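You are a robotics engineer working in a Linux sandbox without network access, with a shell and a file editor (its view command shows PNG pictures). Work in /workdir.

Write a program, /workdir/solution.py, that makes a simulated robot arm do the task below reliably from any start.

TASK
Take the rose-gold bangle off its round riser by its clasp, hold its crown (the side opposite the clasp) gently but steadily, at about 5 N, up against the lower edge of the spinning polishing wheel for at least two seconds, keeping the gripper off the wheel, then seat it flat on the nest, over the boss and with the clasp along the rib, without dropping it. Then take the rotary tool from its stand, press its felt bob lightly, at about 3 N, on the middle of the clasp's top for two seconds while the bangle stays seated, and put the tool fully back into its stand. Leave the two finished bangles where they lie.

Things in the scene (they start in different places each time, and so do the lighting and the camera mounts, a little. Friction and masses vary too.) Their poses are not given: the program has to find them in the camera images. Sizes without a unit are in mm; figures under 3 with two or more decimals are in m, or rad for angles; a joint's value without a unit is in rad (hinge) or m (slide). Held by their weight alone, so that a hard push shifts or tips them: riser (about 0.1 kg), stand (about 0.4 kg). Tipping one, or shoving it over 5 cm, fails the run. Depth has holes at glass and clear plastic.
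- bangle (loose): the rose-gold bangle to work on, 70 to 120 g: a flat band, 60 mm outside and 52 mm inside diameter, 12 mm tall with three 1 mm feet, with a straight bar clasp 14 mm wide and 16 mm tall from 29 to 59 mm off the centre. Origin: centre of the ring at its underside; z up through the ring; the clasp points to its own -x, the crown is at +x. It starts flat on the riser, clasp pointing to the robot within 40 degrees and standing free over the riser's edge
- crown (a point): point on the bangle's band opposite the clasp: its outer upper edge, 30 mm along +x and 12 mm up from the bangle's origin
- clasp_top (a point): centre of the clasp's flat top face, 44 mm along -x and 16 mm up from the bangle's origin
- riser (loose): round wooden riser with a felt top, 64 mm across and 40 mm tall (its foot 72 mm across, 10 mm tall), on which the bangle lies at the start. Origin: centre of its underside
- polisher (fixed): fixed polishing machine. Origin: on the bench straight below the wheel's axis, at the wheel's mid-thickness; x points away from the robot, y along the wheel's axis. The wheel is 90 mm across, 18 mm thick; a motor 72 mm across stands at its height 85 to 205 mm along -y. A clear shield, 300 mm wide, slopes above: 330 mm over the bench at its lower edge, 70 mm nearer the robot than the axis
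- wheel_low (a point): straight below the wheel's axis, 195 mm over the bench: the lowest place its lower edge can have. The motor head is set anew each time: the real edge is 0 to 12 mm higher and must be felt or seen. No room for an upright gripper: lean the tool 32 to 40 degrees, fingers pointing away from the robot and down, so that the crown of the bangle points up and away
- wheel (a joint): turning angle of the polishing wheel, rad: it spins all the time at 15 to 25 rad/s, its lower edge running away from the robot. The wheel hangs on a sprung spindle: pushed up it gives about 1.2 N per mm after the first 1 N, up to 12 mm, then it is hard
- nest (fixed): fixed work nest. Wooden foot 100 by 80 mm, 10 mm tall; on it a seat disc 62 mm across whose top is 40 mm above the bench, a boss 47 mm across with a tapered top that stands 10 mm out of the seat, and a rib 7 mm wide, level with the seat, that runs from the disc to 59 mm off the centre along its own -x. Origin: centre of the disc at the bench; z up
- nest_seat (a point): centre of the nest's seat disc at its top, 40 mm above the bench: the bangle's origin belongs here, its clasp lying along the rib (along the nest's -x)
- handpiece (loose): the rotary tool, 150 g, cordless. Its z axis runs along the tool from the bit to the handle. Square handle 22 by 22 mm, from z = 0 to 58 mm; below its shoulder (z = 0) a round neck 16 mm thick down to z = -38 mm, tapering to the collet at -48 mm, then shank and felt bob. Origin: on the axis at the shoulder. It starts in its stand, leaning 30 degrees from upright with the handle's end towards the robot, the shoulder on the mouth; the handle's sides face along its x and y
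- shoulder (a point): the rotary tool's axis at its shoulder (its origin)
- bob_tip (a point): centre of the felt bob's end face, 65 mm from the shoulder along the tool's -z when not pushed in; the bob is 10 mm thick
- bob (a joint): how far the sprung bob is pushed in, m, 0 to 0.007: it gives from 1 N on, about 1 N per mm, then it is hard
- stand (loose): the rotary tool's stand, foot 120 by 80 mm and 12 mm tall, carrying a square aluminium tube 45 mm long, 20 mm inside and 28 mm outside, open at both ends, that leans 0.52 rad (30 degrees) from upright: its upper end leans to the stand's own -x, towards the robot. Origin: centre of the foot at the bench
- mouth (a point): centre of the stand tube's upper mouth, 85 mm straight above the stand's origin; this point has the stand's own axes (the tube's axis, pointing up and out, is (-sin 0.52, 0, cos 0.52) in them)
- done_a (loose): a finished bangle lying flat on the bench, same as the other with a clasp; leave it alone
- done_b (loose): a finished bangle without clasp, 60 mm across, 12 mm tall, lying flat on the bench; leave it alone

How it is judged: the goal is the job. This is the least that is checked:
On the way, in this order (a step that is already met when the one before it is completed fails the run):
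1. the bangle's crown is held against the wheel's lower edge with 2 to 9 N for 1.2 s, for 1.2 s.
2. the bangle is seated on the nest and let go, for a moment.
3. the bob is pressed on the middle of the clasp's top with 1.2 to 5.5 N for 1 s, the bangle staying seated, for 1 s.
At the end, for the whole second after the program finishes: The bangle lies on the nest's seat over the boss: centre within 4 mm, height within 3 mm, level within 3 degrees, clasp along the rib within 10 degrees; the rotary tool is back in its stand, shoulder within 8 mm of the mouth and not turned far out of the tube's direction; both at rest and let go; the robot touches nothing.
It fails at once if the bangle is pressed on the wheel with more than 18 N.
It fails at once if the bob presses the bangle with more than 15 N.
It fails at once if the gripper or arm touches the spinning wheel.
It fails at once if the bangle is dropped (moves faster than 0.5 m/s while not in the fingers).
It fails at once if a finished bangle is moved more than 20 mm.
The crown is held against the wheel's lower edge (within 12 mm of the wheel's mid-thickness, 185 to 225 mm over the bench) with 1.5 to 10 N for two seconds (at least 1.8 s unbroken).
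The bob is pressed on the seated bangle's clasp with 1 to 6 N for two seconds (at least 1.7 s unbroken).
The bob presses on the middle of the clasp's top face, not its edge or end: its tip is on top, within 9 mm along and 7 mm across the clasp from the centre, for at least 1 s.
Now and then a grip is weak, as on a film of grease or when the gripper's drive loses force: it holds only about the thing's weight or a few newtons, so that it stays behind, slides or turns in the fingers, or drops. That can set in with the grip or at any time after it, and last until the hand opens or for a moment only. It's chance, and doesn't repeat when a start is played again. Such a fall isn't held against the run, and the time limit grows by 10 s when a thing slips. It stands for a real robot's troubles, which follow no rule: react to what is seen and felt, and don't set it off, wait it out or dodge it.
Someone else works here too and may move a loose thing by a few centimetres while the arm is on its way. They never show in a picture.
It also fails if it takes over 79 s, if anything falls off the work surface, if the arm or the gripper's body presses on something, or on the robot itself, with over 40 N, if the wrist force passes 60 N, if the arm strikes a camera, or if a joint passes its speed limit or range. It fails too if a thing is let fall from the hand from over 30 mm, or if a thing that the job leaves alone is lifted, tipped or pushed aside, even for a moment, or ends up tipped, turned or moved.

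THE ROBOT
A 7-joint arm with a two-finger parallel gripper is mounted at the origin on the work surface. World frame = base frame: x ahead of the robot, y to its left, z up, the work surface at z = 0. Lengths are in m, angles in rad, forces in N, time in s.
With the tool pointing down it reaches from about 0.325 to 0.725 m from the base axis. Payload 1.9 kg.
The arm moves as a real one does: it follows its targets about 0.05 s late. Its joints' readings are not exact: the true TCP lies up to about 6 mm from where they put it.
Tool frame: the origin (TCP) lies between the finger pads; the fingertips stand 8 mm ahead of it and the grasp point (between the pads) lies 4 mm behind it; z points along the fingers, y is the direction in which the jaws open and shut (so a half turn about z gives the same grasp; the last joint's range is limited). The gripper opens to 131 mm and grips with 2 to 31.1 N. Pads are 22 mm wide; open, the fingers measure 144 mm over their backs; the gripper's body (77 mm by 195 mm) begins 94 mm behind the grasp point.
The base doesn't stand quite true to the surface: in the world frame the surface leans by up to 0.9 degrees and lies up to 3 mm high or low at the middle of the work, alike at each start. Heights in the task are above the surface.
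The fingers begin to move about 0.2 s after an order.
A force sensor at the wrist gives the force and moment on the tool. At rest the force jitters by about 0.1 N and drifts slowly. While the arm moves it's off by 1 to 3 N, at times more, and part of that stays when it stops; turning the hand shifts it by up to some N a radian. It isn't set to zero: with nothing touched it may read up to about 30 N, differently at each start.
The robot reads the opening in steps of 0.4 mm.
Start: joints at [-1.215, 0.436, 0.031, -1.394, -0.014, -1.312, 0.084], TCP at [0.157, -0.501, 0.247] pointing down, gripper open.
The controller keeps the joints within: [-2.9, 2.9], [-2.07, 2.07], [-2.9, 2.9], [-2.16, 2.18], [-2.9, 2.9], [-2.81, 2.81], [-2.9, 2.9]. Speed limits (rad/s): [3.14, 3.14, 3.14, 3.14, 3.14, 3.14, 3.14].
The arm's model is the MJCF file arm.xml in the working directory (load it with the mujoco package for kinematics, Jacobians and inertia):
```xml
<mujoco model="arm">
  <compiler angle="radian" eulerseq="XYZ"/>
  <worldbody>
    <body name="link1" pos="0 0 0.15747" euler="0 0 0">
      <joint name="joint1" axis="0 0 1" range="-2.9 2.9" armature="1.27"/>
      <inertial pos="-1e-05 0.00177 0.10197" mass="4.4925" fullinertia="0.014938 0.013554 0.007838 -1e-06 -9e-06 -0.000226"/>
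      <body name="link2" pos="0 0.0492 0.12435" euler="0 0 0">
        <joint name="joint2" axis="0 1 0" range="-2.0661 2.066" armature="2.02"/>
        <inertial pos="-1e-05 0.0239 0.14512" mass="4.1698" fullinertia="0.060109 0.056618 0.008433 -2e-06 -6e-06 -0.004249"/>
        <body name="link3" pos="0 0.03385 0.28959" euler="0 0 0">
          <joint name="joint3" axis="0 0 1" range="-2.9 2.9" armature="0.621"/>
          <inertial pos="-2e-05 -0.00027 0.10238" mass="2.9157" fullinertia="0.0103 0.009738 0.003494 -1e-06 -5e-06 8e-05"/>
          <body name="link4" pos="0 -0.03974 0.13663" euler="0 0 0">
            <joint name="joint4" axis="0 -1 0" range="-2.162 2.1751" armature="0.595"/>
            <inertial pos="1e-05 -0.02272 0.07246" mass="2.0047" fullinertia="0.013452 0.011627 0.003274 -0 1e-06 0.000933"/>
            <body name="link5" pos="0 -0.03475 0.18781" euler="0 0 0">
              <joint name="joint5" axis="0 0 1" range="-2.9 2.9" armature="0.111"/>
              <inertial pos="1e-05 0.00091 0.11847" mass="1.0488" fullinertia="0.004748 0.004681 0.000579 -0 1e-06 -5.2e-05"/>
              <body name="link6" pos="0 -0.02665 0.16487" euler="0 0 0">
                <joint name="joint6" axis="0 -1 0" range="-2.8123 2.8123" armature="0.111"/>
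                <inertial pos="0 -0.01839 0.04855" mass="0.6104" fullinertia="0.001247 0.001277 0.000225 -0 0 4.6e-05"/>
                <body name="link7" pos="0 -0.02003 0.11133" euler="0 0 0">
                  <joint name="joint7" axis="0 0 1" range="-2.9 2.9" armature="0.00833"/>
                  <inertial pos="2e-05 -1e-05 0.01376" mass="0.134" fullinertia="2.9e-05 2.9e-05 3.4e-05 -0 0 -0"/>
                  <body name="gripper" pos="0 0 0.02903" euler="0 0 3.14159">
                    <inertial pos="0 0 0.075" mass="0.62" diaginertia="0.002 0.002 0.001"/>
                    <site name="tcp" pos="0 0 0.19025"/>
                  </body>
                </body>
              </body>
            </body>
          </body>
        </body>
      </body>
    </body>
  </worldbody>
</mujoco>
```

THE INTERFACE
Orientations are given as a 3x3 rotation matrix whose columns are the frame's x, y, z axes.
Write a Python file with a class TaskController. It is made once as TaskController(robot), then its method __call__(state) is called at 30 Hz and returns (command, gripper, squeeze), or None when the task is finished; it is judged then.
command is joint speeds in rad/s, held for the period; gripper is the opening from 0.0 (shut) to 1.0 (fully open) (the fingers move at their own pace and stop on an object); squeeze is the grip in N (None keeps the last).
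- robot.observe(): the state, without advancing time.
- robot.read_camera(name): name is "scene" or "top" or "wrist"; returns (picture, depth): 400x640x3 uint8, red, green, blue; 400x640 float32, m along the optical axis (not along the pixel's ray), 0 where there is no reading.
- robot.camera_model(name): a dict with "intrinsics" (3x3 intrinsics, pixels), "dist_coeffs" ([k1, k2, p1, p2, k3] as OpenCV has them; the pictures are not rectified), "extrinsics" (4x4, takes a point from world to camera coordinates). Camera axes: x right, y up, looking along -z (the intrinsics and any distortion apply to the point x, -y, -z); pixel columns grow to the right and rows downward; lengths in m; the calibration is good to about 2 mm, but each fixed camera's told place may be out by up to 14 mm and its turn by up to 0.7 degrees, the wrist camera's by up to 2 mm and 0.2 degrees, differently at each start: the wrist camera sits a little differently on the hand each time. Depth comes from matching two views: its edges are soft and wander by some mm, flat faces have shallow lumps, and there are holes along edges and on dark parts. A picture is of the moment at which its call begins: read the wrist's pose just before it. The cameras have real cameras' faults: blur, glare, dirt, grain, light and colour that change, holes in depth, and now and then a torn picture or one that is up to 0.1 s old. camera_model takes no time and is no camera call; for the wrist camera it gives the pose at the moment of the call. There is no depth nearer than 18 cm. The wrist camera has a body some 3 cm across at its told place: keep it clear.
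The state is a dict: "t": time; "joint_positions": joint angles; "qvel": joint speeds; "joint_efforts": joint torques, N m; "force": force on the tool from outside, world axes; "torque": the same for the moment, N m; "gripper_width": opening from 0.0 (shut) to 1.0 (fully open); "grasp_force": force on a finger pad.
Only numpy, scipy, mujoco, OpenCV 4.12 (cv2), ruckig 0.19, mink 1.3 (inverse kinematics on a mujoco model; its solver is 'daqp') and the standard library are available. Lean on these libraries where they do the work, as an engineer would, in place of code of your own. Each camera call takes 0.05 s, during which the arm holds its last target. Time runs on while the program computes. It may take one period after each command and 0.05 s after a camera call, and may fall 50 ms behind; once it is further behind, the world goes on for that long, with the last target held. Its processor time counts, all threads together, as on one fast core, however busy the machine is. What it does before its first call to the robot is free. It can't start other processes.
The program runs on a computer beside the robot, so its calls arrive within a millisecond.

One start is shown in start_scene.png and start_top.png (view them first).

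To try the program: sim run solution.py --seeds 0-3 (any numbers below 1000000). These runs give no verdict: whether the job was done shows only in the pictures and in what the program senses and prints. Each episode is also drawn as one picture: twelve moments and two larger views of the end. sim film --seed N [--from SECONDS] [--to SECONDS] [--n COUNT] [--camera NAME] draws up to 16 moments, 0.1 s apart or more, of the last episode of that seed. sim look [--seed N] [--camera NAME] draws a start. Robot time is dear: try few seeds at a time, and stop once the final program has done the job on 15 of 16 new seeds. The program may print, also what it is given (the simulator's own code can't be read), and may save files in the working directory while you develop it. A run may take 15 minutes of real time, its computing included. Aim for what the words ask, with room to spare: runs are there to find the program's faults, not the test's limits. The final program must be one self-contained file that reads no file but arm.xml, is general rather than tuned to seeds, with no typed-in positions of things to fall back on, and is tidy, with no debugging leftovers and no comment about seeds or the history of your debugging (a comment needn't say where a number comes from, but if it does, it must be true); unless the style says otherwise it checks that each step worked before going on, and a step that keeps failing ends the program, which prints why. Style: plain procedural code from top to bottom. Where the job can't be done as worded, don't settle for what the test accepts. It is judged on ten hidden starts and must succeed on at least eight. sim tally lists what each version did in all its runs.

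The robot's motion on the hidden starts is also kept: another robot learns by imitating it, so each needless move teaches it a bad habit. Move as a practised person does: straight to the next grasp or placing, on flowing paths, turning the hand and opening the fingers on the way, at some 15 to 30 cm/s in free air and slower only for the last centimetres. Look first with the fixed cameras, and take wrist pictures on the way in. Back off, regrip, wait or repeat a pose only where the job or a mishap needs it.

```bash
cd /workdir; ls -la; sim --help; sim tally; nproc; python -V
```

View /workdir/start_scene.png

View /workdir/start_top.png

```text
total 568
drwxr-xr-x  3 agent agent   4096 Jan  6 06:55 .
drwxr-xr-x 23 root  root    4096 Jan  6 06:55 ..
-rw-r--r--  1 agent agent   2415 Jan  1  1970 arm.xml
drwxr-xr-x  2 agent agent   4096 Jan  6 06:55 pics
-rw-r--r--  1 agent agent 271861 Jan  1  1970 start_scene.png
-rw-r--r--  1 agent agent 289239 Jan  1  1970 start_top.png
usage: sim [-h] {run,look,film,tally} ...

positional arguments:
  {run,look,film,tally}

options:
  -h, --help            show this help message and exit
no runs yet
4
Python 3.13.15
```

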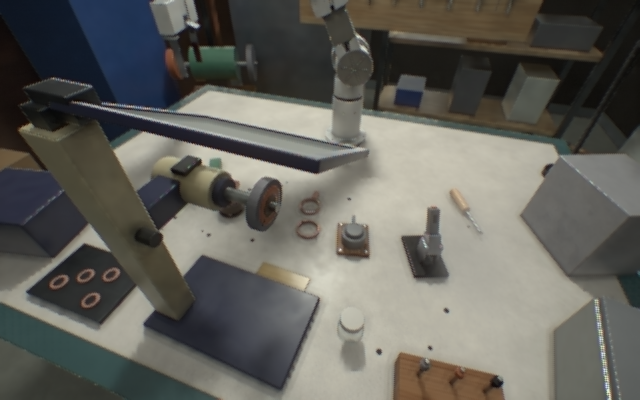

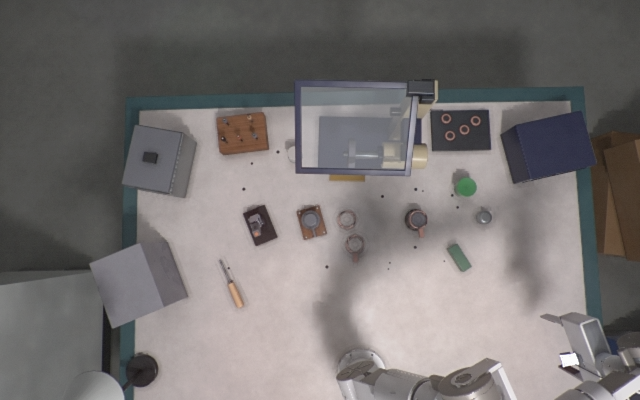

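```bash
cd /workdir; for c in run look film tally; do sim $c --help; done; ls pics; sim look --seed 1 --camera wrist; sim look --seed 1 --camera top; sim look --seed 2 --camera scene; pip list 2>/dev/null
```

```text
usage: sim run [-h] [--seeds SEEDS] [--film] program

positional arguments:
  program

options:
  -h, --help     show this help message and exit
  --seeds SEEDS
  --film
usage: sim look [-h] [--seed SEED] [--camera CAMERA]

options:
  -h, --help       show this help message and exit
  --seed SEED
  --camera CAMERA
usage: sim film [-h] [--seed SEED] [--from START] [--to STOP] [--n N]
                [--camera CAMERA]

options:
  -h, --help       show this help message and exit
  --seed SEED
  --from START
  --to STOP
  --n N
  --camera CAMERA
usage: sim tally [-h] [program]

positional arguments:
  program

options:
  -h, --help  show this help message and exit
picture: /workdir/pics/look_1.png
picture: /workdir/pics/look_2.png
picture: /workdir/pics/look_3.png
```

View /workdir/pics/look_1.png

View /workdir/pics/look_2.png

View /workdir/pics/look_3.png

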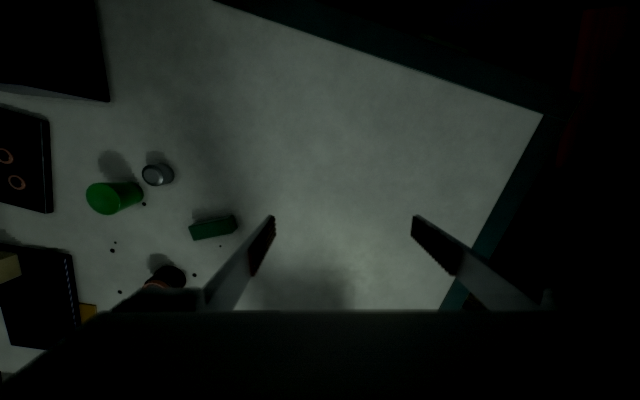

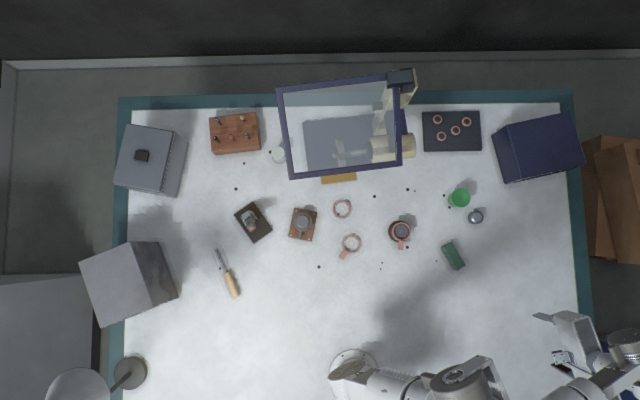

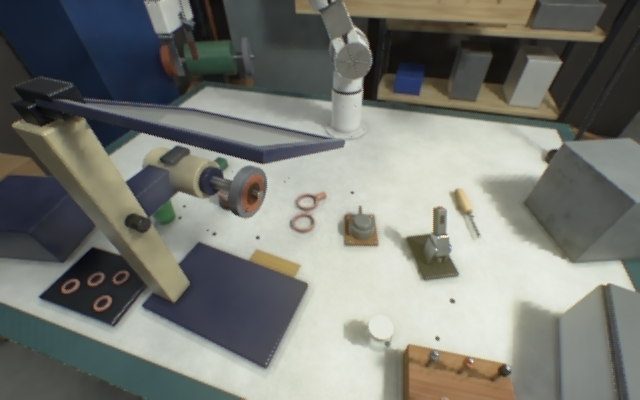

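```bash
cd /workdir; mkdir -p data; cat > grab.py <<'E'
import numpy as np, pickle, os, time
class TaskController:
    def __init__(s, robot):
        s.r=robot
    def __call__(s, st):
        d={'st':st}
        for c in ['scene','top','wrist']:
            d[c]=[(s.r.camera_model(c),)+tuple(s.r.read_camera(c)) for i in range(2)]
        n=len([f for f in os.listdir('data') if f.startswith('g')])
        pickle.dump(d,open(f'data/g{n}.pkl','wb'))
        if n==0: print(st); print([d[c][0][0] for c in ['scene','top','wrist']])
        return None
E
time sim run grab.py --seeds 0-5; ls data
```

```text
seed 0: ran (1.6 s)
  peaks (forces smoothed over 0.04 s; joint_speed as a share of its limit): {'wrist_N': 0.03, 'joint_speed': 0.0}
seed 1: ran (1.6 s)
  peaks (forces smoothed over 0.04 s; joint_speed as a share of its limit): {'wrist_N': 0.03, 'joint_speed': 0.0}
seed 2: ran (1.6 s)
  peaks (forces smoothed over 0.04 s; joint_speed as a share of its limit): {'wrist_N': 0.03, 'joint_speed': 0.0}
  printed:
    {'t': 0.0, 'joint_positions': array([-1.21541178,  0.43573197,  0.03264445, -1.39377834, -0.01181932,
           -1.31249674,  0.08370338]), 'qvel': array([ 0.00071215,  0.00061197,  0.00094537, -0.00130176,  0.00046518,
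            0.00092541,  0.00022318]), 'joint_efforts': array([ 2.92670509e-01, -2.60100248e+01, -1.51530980e+00,  9.74759878e+00,
           -6.62606785e-01,  2.46540420e-02, -5.95395753e-04]), 'force': array([-0.27000075, -2.5265379 , -9.98788187]), 'torque': array([ 0.05073952, -0.14532884,  0.03338721]), 'grasp_force': 0.0, 'gripper_width': 0.9986282578875173}
    [{'intrinsics': array([[290.55555556,   0.        , 319.77777778],
           [  0.        , 290.55555556, 199.77777778],
           [  0.        ,   0.        ,   1.        ]]), 'dist_coeffs': array([0., 0., 0., 0., 0.]), 'extrinsics': array([[-0.3019514 ,  0.95320274, -0.01516219,  0.08839165],
           [-0.66278895, -0.19847044,  0.72202513,  0.27819798],
           [ 0.68522709,  0.22806583,  0.69170067, -1.10790503],
           [ 0.        ,  0.        ,  0.        ,  1.        ]])}, {'intrinsics': array([[392.7 ,   0.  , 324.58],
           [  0.  , 392.06, 202.39],
           [  0.  ,   0.  ,   1.  ]]), 'dist_coeffs': array([-5.397e-02,  6.045e-02, -7.000e-05,  4.300e-04, -1.970e-02]), 'extrinsics': array([[ 0.01351277, -0.99940059,  0.03187277,  0.06856305],
           [ 0.99529912,  0.01650085,  0.09543264, -0.56750165],
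           [-0.09590136,  0.03043338,  0.99492549, -1.27606469],
           [ 0.        ,  0.        ,  0.        ,  1.        ]])}, {'intrinsics': array([[196.03333333,   0.        , 321.8       ],
           [  0.        , 195.86666667, 196.42666667],
           [  0.        ,   0.        ,   1.        ]]), 'dist_coeffs': array([0., 0., 0., 0., 0.]), 'extrinsics': array([[-0.95410335, -0.29946918, -0.00223738,  0.02393244],
           [ 0.29076433, -0.92452913, -0.24637773, -0.4773608 ],
           [ 0.07171401, -0.23572037,  0.9691713 , -0.55245277],
           [ 0.        ,  0.        ,  0.        ,  1.        ]])}]
seed 3: ran (1.6 s)
  peaks (forces smoothed over 0.04 s; joint_speed as a share of its limit): {'wrist_N': 0.03, 'joint_speed': 0.0}
seed 4: ran (1.6 s)
  peaks (forces smoothed over 0.04 s; joint_speed as a share of its limit): {'wrist_N': 0.03, 'joint_speed': 0.0}
seed 5: ran (1.6 s)
  peaks (forces smoothed over 0.04 s; joint_speed as a share of its limit): {'wrist_N': 0.03, 'joint_speed': 0.0}
6 run
g0.pkl
g1.pkl
g2.pkl
g3.pkl
g4.pkl
g5.pkl

real	0m10.322s
user	0m0.021s
sys	0m0.008s
```

```bash
cd /workdir; cat > u.py <<'E'
import numpy as np, cv2, pickle, mujoco
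np.set_printoptions(precision=4,suppress=True,linewidth=160)
def cloud(m,d):
    K=m['intrinsics'];v,u=np.mgrid[:400,:640]
    n=cv2.undistortPoints(np.stack([u,v],-1).reshape(-1,1,2).astype(np.float64),K,np.array(m['dist_coeffs'])).reshape(400,640,2)
    P=np.stack([n[...,0]*d,-n[...,1]*d,-d],-1)
    T=np.linalg.inv(m['extrinsics'])
    return P@T[:3,:3].T+T[:3,3]
def hm(P,d,lo=-.01,hi=.13):
    im=cv2.applyColorMap(np.clip((P[...,2]-lo)/(hi-lo)*255,0,255).astype(np.uint8),cv2.COLORMAP_TURBO);im[d==0]=0;return im
M=mujoco.MjModel.from_xml_path('arm.xml');D=mujoco.MjData(M)
def fk(q):
    D.qpos[:]=q;mujoco.mj_kinematics(M,D);T=np.eye(4);T[:3,3]=D.site_xpos[0];T[:3,:3]=D.site_xmat[0].reshape(3,3);return T
E
cat > v.py <<'E'
from u import *
rows=[]
for i in range(6):
    g=pickle.load(open(f'data/g{i}.pkl','rb'))
    m,im,d=g['top'][0];P=cloud(m,d)
    s=np.s_[70:290,210:490]
    if i<3: rows.append(np.hstack([cv2.resize(x[s],None,fx=3,fy=3,interpolation=cv2.INTER_CUBIC) for x in (im[...,::-1],hm(P,d))]))
    T=fk(g['st']['joint_positions'])
    print(np.linalg.inv(T)@np.linalg.inv(g['wrist'][0][0]['extrinsics']), np.linalg.inv(m['extrinsics'])[:3,3],np.linalg.inv(g['scene'][0][0]['extrinsics'])[:3,3])
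print(T)
cv2.imwrite('pics/a.png',np.vstack(rows))
rows=[]
for i in range(2):
    g=pickle.load(open(f'data/g{i}.pkl','rb'))
    m,im,d=g['scene'][0];P=cloud(m,d)
    s=np.s_[120:300,140:480]
    rows.append(np.hstack([cv2.resize(x[s],None,fx=2.5,fy=2.5,interpolation=cv2.INTER_CUBIC) for x in (im[...,::-1],hm(P,d,hi=.3))]))
    m,im,d=g['wrist'][0];P=cloud(m,d)
    rows.append(np.hstack([cv2.resize(x,(850,531),interpolation=cv2.INTER_CUBIC) for x in (im[...,::-1],hm(P,d,hi=.06))]))
cv2.imwrite('pics/b.png',np.vstack(rows))
E
python v.py
```

View /workdir/pics/a.png

View /workdir/pics/b.png

```text
[[-0.0002  0.9693  0.246   0.0737]
 [ 1.      0.0002 -0.     -0.0224]
 [-0.0001  0.246  -0.9693 -0.1715]
 [ 0.      0.      0.      1.    ]] [0.4415 0.1167 1.3216] [0.9702 0.2236 0.5668]
[[-0.0001  0.9693  0.246   0.0738]
 [ 1.      0.0001 -0.0001 -0.0225]
 [-0.0001  0.246  -0.9693 -0.1715]
 [ 0.      0.      0.      1.    ]] [0.423  0.1035 1.3076] [0.9595 0.1918 0.5433]
[[-0.0001  0.9693  0.246   0.0738]
 [ 1.      0.0001 -0.0001 -0.0225]
 [-0.0001  0.246  -0.9693 -0.1715]
 [ 0.      0.      0.      1.    ]] [0.4536 0.1004 1.3208] [0.9721 0.21   0.5688]
[[-0.0001  0.9693  0.246   0.0738]
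 [ 1.      0.0001 -0.0001 -0.0225]
 [-0.0001  0.246  -0.9693 -0.1715]
 [ 0.      0.      0.      1.    ]] [0.4502 0.0898 1.2927] [0.9537 0.2112 0.5892]
[[-0.0002  0.9693  0.246   0.0737]
 [ 1.      0.0002 -0.0001 -0.0225]
 [-0.0001  0.246  -0.9693 -0.1715]
 [ 0.      0.      0.      1.    ]] [0.4257 0.0892 1.3076] [0.9689 0.2327 0.5751]
[[-0.0002  0.9693  0.2459  0.0738]
 [ 1.      0.0002 -0.0001 -0.0225]
 [-0.0001  0.2459 -0.9693 -0.1715]
 [ 0.      0.      0.      1.    ]] [0.437  0.1126 1.2973] [0.9637 0.2039 0.5717]
[[ 0.2996 -0.9541  0.0021  0.1581]
 [-0.9541 -0.2996  0.0011 -0.5005]
 [-0.0005 -0.0023 -1.      0.2463]
 [ 0.      0.      0.      1.    ]]
```

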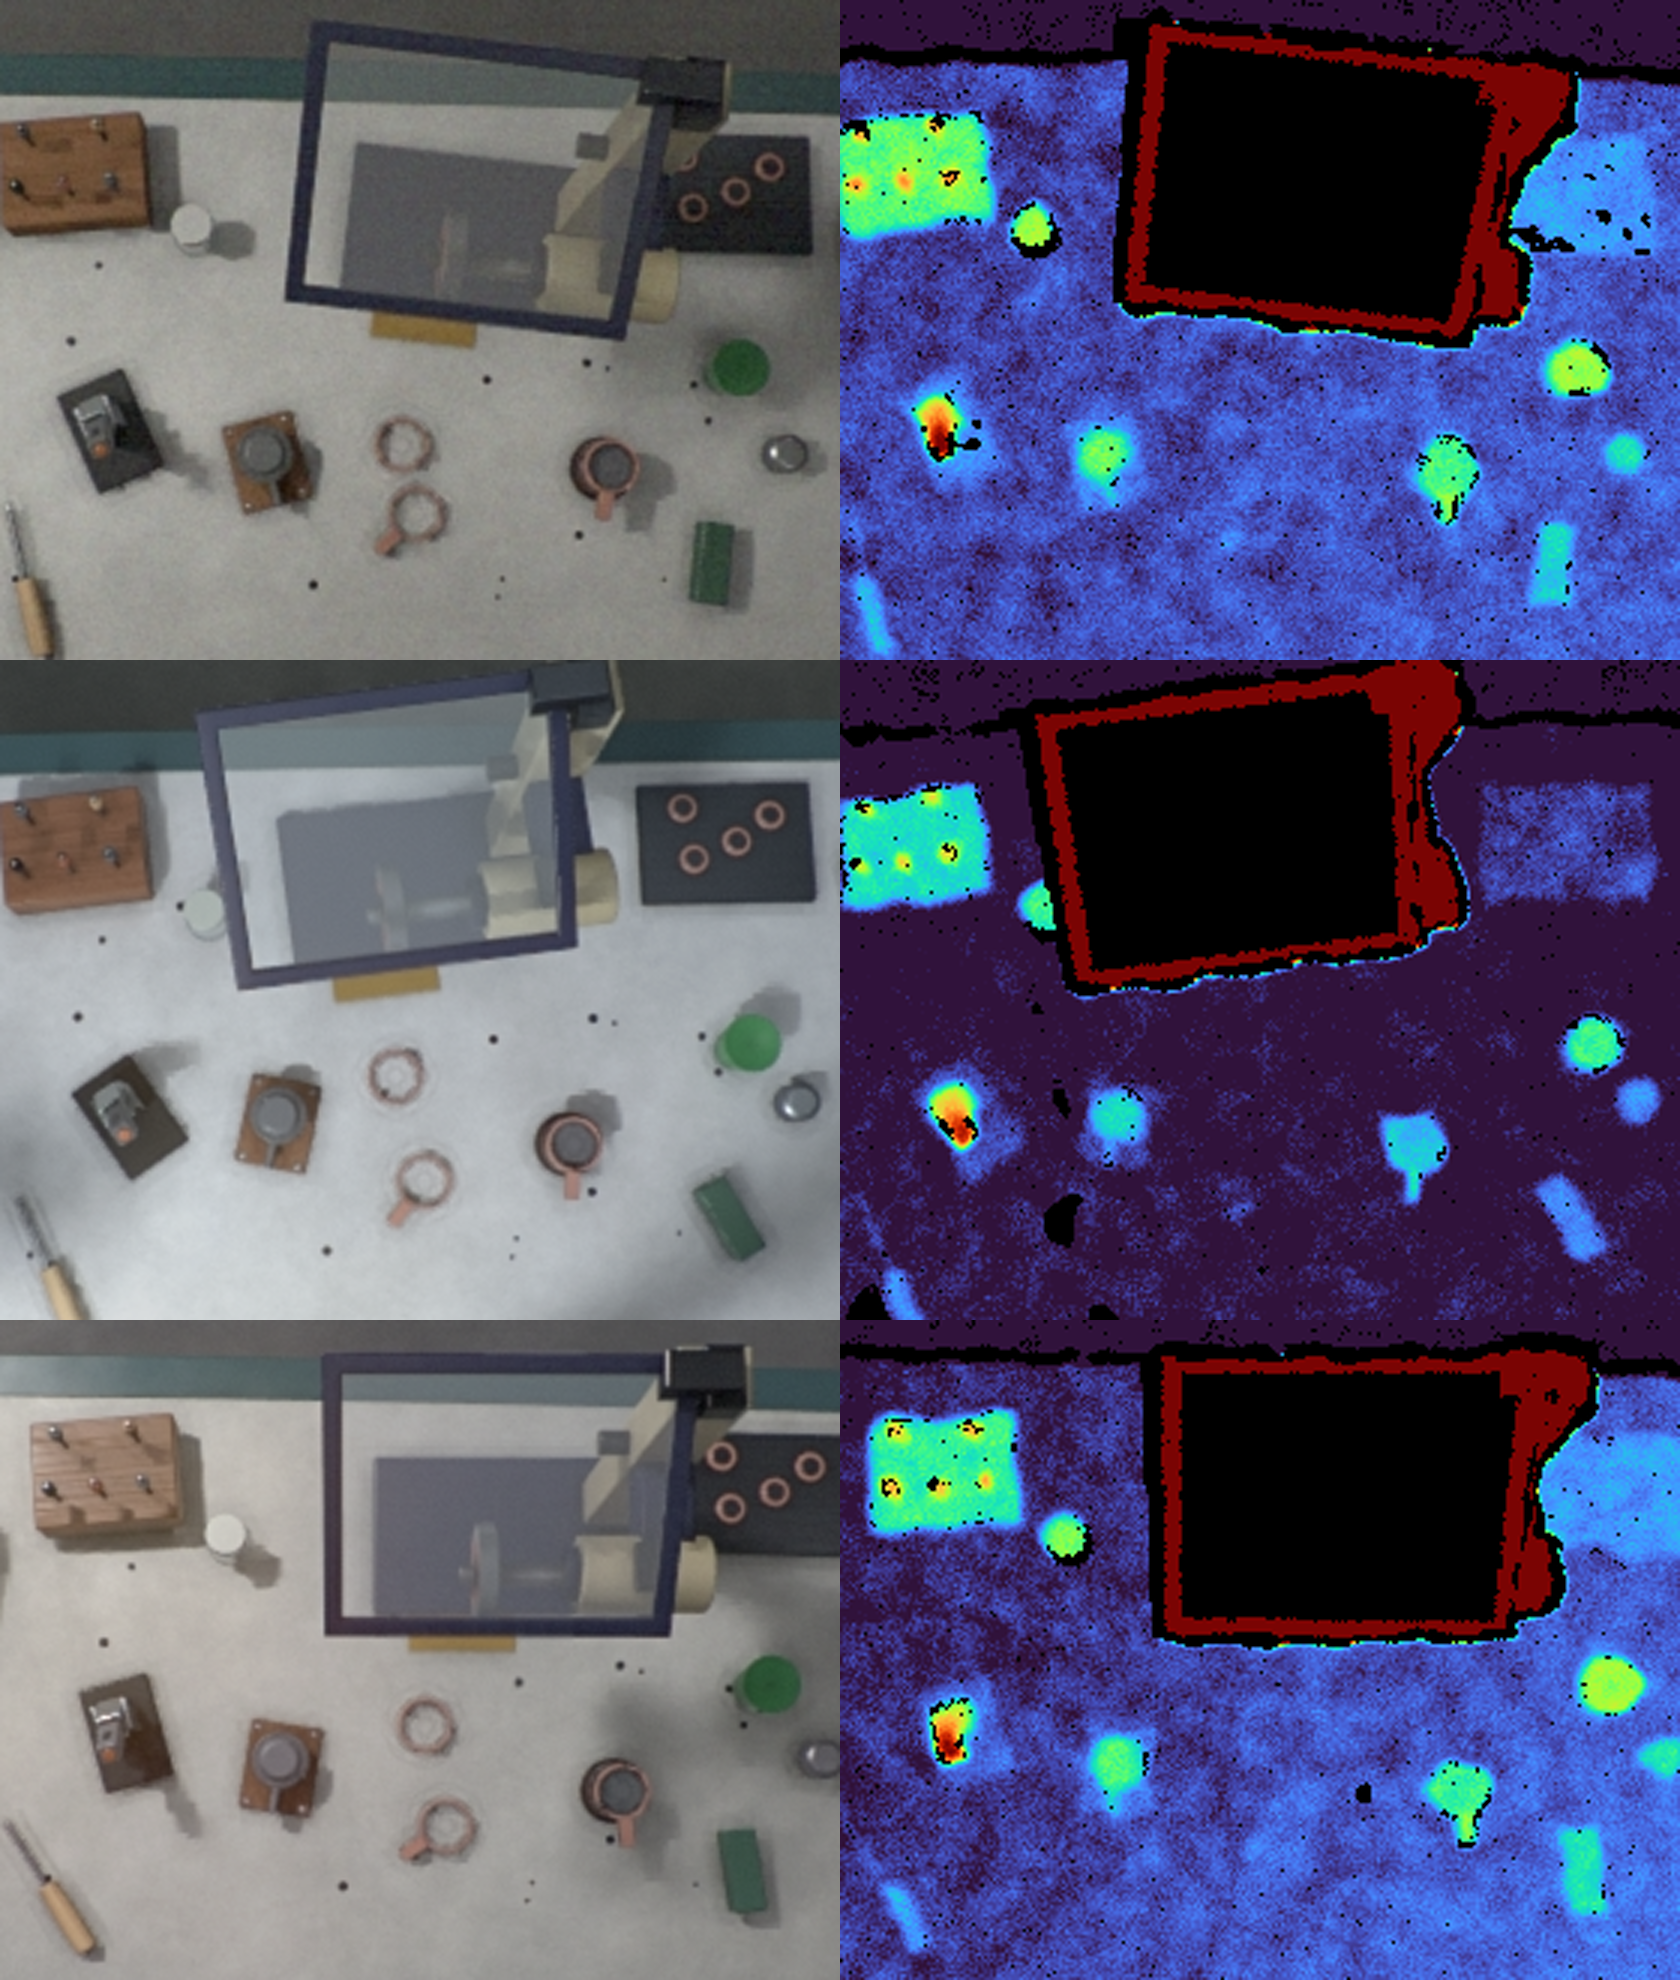

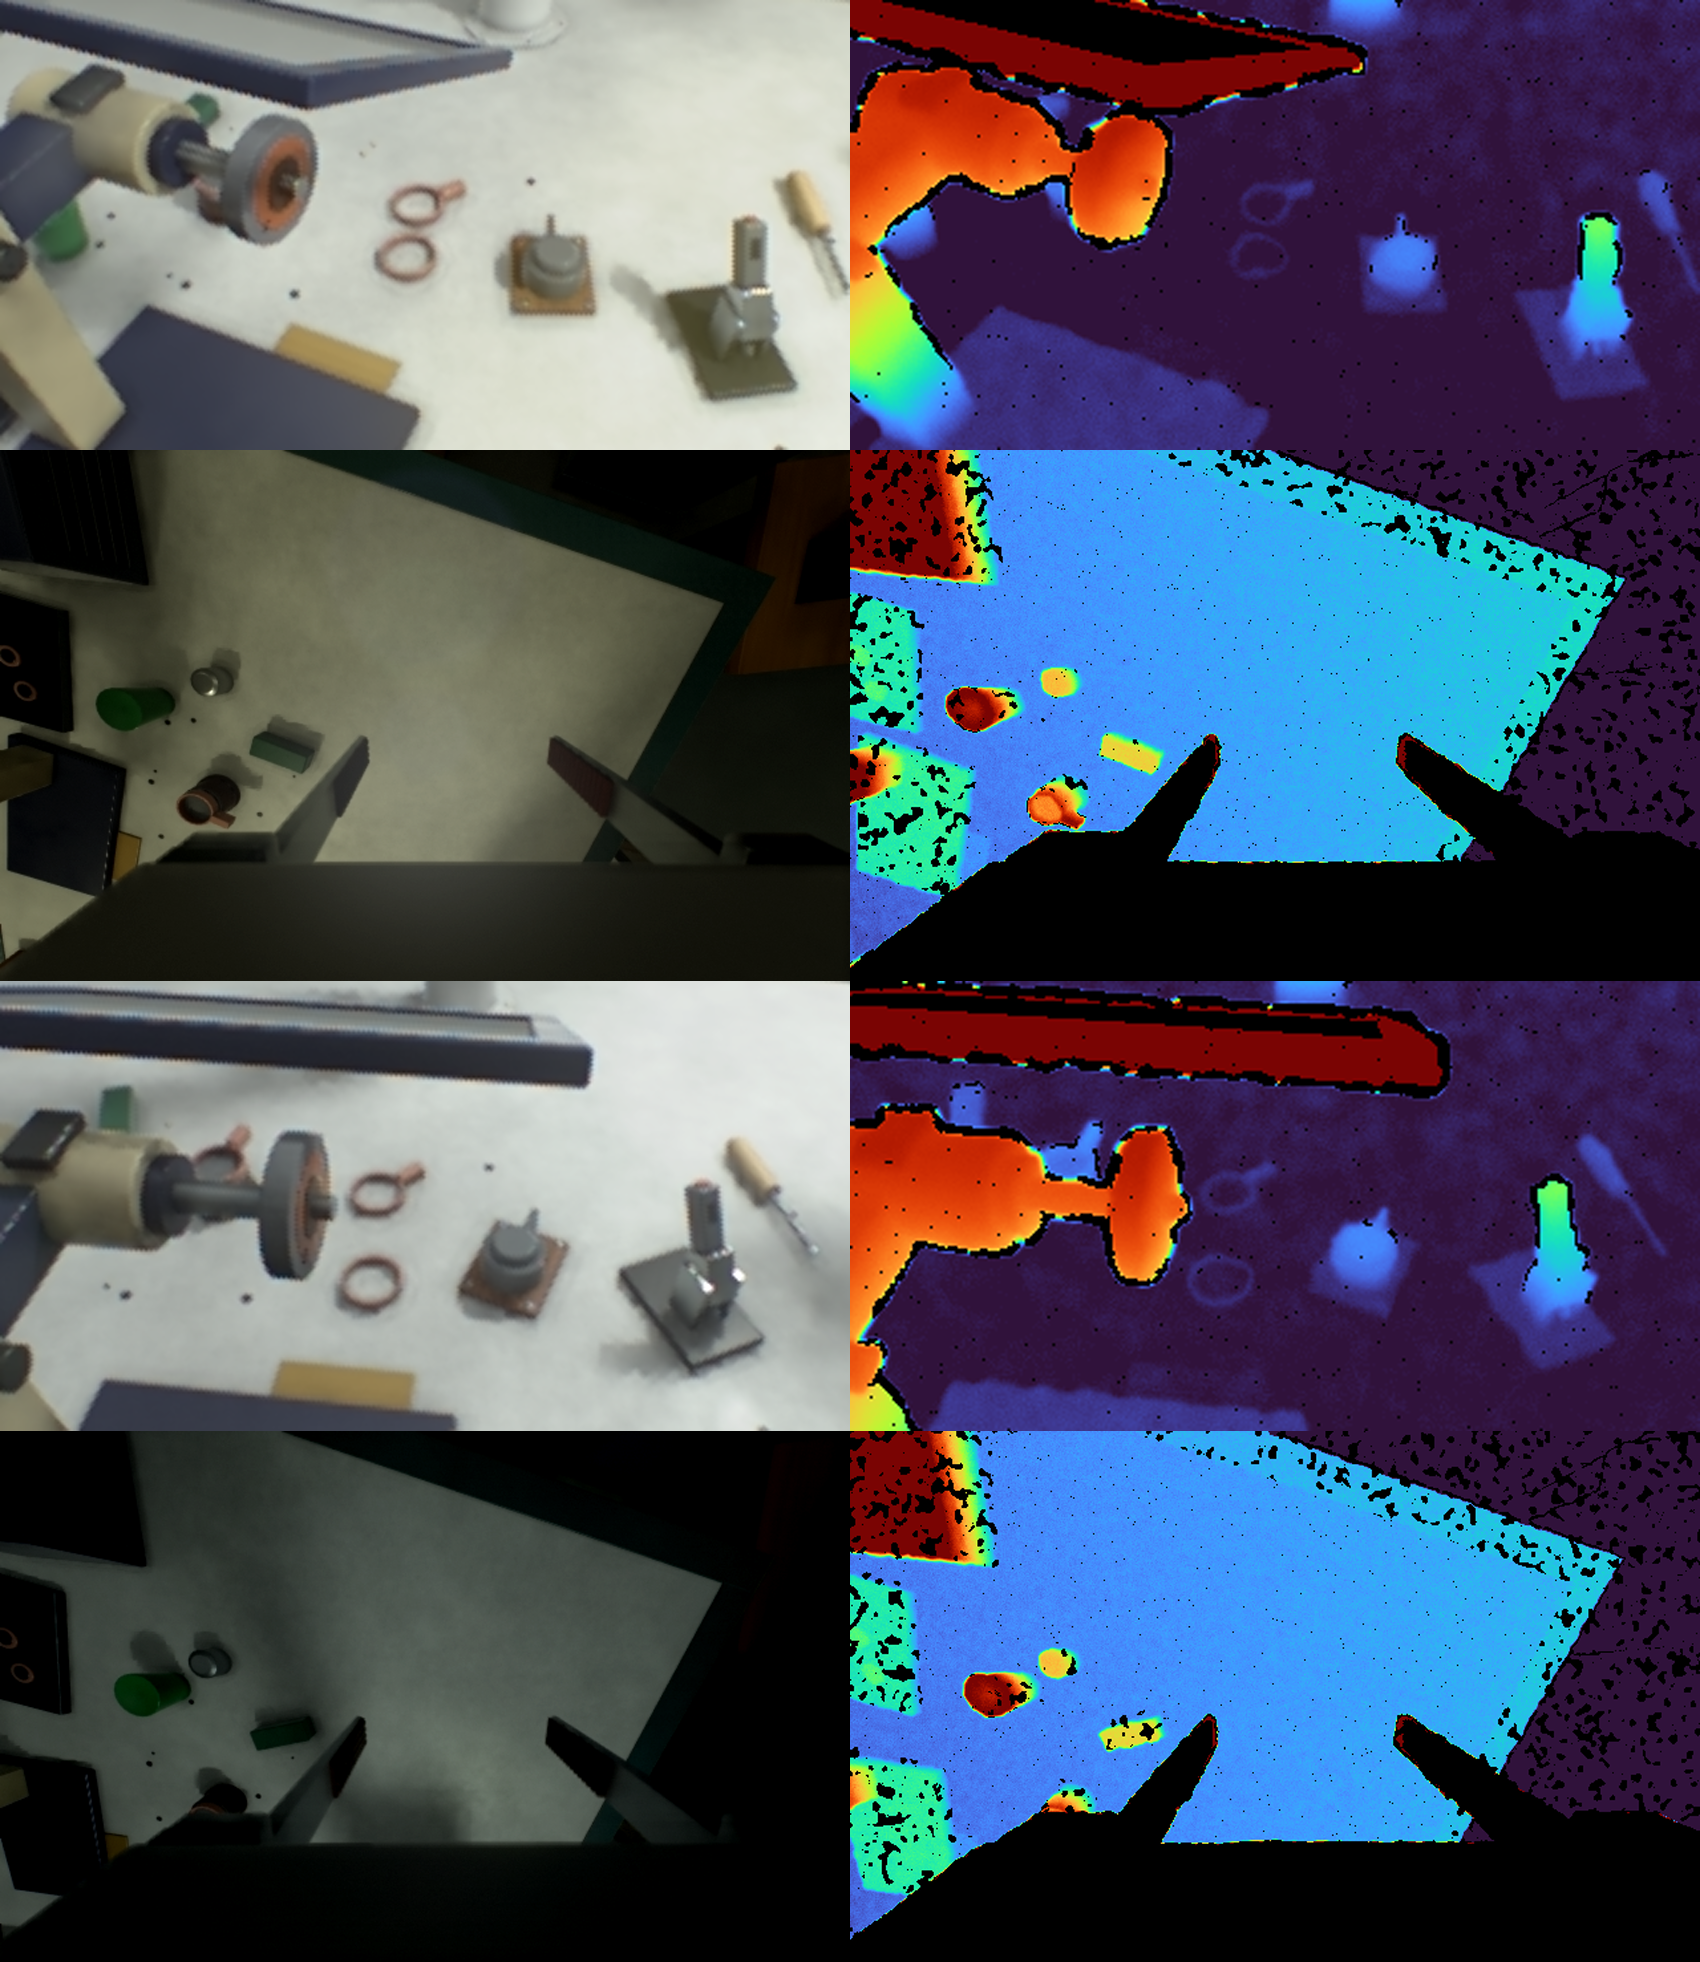

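```bash
cd /workdir; cat > v.py <<'E'
from u import *
def plane(P,d):
    p=P[(d>0)&(abs(P[...,2])<.04)&(P[...,0]>.15)&(P[...,0]<.7)&(abs(P[...,1])<.45)][::5]
    A=np.c_[p[:,:2],np.ones(len(p))];k=np.ones(len(p),bool)
    for t in (.015,.008,.005,.005):
        c=np.linalg.lstsq(A[k],p[k,2],rcond=None)[0];r=p[:,2]-A@c;k=abs(r)<t
    return c,r[k].std()
ims=[]
for i in range(6):
    g=pickle.load(open(f'data/g{i}.pkl','rb'))
    for cam in ('top','scene','wrist'):
        m,im,d=g[cam][0];P=cloud(m,d);c,s=plane(P,d);print(cam,c,s)
        if cam=='wrist':continue
        h=P[...,2]-P[...,:2]@c[:2]-c[2]
        k=(d>0)&(h>.03)&(h<.3)&(np.hypot(P[...,0],P[...,1])<.75)&(P[...,0]>.2)
        n,l,st,_=cv2.connectedComponentsWithStats(k.astype(np.uint8))
        for j in range(1,n):
            if st[j,4]>50: print('    ',st[j,4],P[l==j].mean(0)[:2],np.percentile(h[l==j],[50,95]).round(3),im[l==j].mean(0).round())
        if cam=='scene':
            k=(d>0)&(h>.17)&(h<.42)&(P[...,0]>.4)&(P[...,0]<.9)&(abs(P[...,1])<.3)
            o=np.zeros((500,600,3),np.uint8);p=P[k];col=hm(P,d,.17,.42)[k]
            o[((.9-p[:,0])*1000).astype(int),((.3-p[:,1])*1000).astype(int)]=col;ims.append(o)
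cv2.imwrite('pics/a.png',np.vstack([np.hstack(ims[:3]),np.hstack(ims[3:])]))
E
python v.py
```

View /workdir/pics/a.png

```text
top [-0.0031 -0.006   0.0036] 0.002572638109171614
     290 [ 0.6583 -0.2024] [0.278 0.293] [108. 102.  85.]
     269 [ 0.6026 -0.3531] [0.052 0.06 ] [43. 71. 46.]
     224 [0.5323 0.3381] [0.076 0.131] [87. 86. 84.]
     233 [0.5014 0.166 ] [0.045 0.054] [82. 81. 77.]
     318 [ 0.4859 -0.2101] [0.042 0.051] [84. 72. 69.]
     2689 [0.3139 0.6285] [0.197 0.204] [88. 88. 86.]
scene [-0.0092  0.0036 -0.0065] 0.0017288774519003626
     77 [ 0.2135 -0.4785] [0.273 0.296] [63. 65. 64.]
     6027 [0.3226 0.62  ] [0.154 0.201] [ 99. 102.  97.]
     5461 [ 0.6682 -0.1074] [0.266 0.289] [94. 92. 86.]
     56 [ 0.5064 -0.2079] [0.046 0.066] [105.  91.  85.]
     438 [0.4929 0.1693] [0.042 0.051] [117. 116. 103.]
     895 [0.5142 0.3403] [0.078 0.131] [125. 125. 111.]
wrist [-0.0072 -0.0023  0.0054] 0.0010473885786409084
top [-0.0113  0.0032 -0.0068] 0.0025772021243987728
     327 [ 0.6825 -0.1317] [0.275 0.289] [120. 118. 107.]
     250 [ 0.5532 -0.3435] [0.055 0.062] [ 68. 118.  81.]
     261 [0.4927 0.3455] [0.079 0.125] [94. 92. 90.]
     214 [0.4855 0.1759] [0.042 0.049] [108. 109. 112.]
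     320 [ 0.445  -0.1454] [0.039 0.046] [107.  96.  96.]
     2632 [0.2953 0.6383] [0.196 0.204] [103. 105. 109.]
scene [-0.0073 -0.0018 -0.0046] 0.0016719177365932382
     119 [ 0.2262 -0.486 ] [0.267 0.297] [62. 64. 64.]
     6021 [0.3362 0.6096] [0.153 0.2  ] [ 99. 101. 101.]
     77 [ 0.39   -0.3311] [0.031 0.039] [60. 85. 70.]
     6274 [ 0.6891 -0.0575] [0.264 0.286] [83. 81. 74.]
     891 [0.5144 0.3195] [0.078 0.132] [ 99. 101. 101.]
     479 [0.5094 0.1555] [0.043 0.052] [ 98. 101. 102.]
     70 [0.7082 0.2249] [0.057 0.061] [185. 194. 184.]
wrist [-0.0055 -0.0023  0.0039] 0.0009637969851454734
top [-0.0105 -0.0146  0.0062] 0.0025343118955240347
     243 [ 0.6579 -0.2135] [0.272 0.288] [124. 117. 101.]
     319 [ 0.5794 -0.3631] [0.053 0.059] [49. 83. 56.]
     238 [0.5129 0.3442] [0.072 0.128] [112. 100.  96.]
     261 [0.4809 0.1703] [0.044 0.052] [109.  99. 100.]
     51 [ 0.5032 -0.4298] [0.032 0.037] [93. 91. 95.]
     300 [ 0.4565 -0.2035] [0.039 0.048] [89. 79. 79.]
     3090 [0.3126 0.6225] [0.197 0.204] [107. 107. 111.]
     98 [ 0.375  -0.3399] [0.032 0.036] [59. 81. 71.]
     62 [ 0.2205 -0.4932] [0.265 0.297] [82. 82. 83.]
scene [-0.0061 -0.0118 -0.0023] 0.0016777330757639065
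     76 [ 0.2215 -0.4845] [0.27  0.297] [82. 81. 80.]
     5986 [0.3281 0.6147] [0.154 0.201] [114. 113. 113.]
     5089 [ 0.6768 -0.1066] [0.262 0.283] [113. 104.  98.]
     81 [ 0.5948 -0.316 ] [0.042 0.071] [ 73. 113.  76.]
     891 [0.5175 0.3533] [0.076 0.131] [140. 129. 128.]
     425 [0.4933 0.1793] [0.043 0.049] [137. 124. 125.]
wrist [-0.0047 -0.0014  0.0073] 0.0010231897690059014
top [-0.0114 -0.0047  0.0043] 0.002543210830158282
     363 [ 0.6647 -0.2007] [0.28  0.292] [120. 115. 101.]
     253 [ 0.5936 -0.3444] [0.055 0.06 ] [ 63. 108.  73.]
     181 [0.5214 0.3282] [0.082 0.131] [108. 106. 104.]
     325 [ 0.4957 -0.1787] [0.038 0.045] [96. 85. 85.]
     58 [ 0.5019 -0.4157] [0.033 0.038] [126. 129. 133.]
     281 [0.4634 0.18  ] [0.044 0.052] [111. 112. 113.]
     2845 [0.3169 0.6253] [0.196 0.203] [135. 139. 140.]
     51 [ 0.3627 -0.3379] [0.032 0.036] [71. 93. 82.]
     65 [ 0.2239 -0.4864] [0.264 0.296] [89. 91. 90.]
scene [-0.0165  0.0004  0.0135] 0.0016834468131667977
     74 [ 0.2093 -0.4879] [0.277 0.297] [74. 75. 72.]
     6340 [0.3251 0.6153] [0.157 0.202] [121. 126. 120.]
     3826 [ 0.6897 -0.111 ] [0.264 0.282] [87. 81. 77.]
     275 [ 0.5905 -0.3284] [0.052 0.073] [ 80. 125.  83.]
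     433 [0.4511 0.175 ] [0.044 0.052] [122. 124. 122.]
     847 [0.5044 0.3255] [0.082 0.135] [137. 137. 132.]
     69 [0.7112 0.2195] [0.058 0.061] [215. 216. 207.]
wrist [-0.0032 -0.0005  0.0063] 0.001012216262068458
top [-0.012  -0.0064 -0.0059] 0.0025606864568282336
     386 [ 0.6657 -0.177 ] [0.277 0.29 ] [107. 101.  86.]
     303 [ 0.5777 -0.3521] [0.052 0.06 ] [68. 95. 64.]
     217 [0.5252 0.3234] [0.076 0.13 ] [107.  92.  91.]
     217 [0.4897 0.1909] [0.041 0.049] [100.  89.  87.]
     59 [ 0.4916 -0.4117] [0.033 0.039] [116. 105. 107.]
     297 [ 0.4411 -0.161 ] [0.041 0.048] [113.  94.  88.]
     2956 [0.3044 0.6277] [0.196 0.204] [101. 100.  99.]
     63 [ 0.2056 -0.4838] [0.259 0.294] [111.  99.  96.]
scene [-0.0149 -0.008   0.0174] 0.0016330042678457835
     95 [ 0.2191 -0.4841] [0.269 0.296] [68. 67. 70.]
     5877 [0.327  0.6134] [0.154 0.2  ] [113. 114. 116.]
     5024 [ 0.6981 -0.0803] [0.264 0.286] [77. 71. 70.]
     888 [0.5294 0.3204] [0.079 0.133] [118. 109. 112.]
     451 [0.5    0.1892] [0.043 0.051] [178. 171. 172.]
     79 [0.7067 0.233 ] [0.057 0.06 ] [210. 205. 205.]
wrist [-0.0053 -0.0015  0.0036] 0.0010117604627804212
top [-0.0106 -0.0078 -0.0036] 0.002525048802007298
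     335 [ 0.6743 -0.1577] [0.272 0.289] [124. 124. 118.]
     264 [ 0.6018 -0.3659] [0.055 0.061] [ 69. 124.  91.]
     254 [0.5105 0.3498] [0.079 0.13 ] [111. 115. 121.]
     270 [0.5048 0.185 ] [0.046 0.053] [104. 108. 116.]
     69 [ 0.4947 -0.4178] [0.034 0.039] [115. 119. 136.]
     305 [ 0.4477 -0.1934] [0.04  0.049] [110. 102. 111.]
     2881 [0.3145 0.6254] [0.196 0.204] [135. 143. 157.]
     70 [ 0.3569 -0.3446] [0.032 0.035] [ 78. 108. 103.]
scene [-0.0139 -0.0137  0.0137] 0.0015931941953565066
     122 [ 0.2327 -0.4868] [0.267 0.297] [64. 62. 58.]
     6616 [0.3365 0.608 ] [0.155 0.2  ] [98. 97. 94.]
     5409 [ 0.6955 -0.0636] [0.26  0.281] [92. 83. 75.]
     936 [0.5145 0.345 ] [0.078 0.13 ] [102. 100.  99.]
     485 [0.5205 0.1828] [0.043 0.051] [101.  98.  95.]
wrist [-0.0064 -0.003   0.0038] 0.0009667754741971364
```

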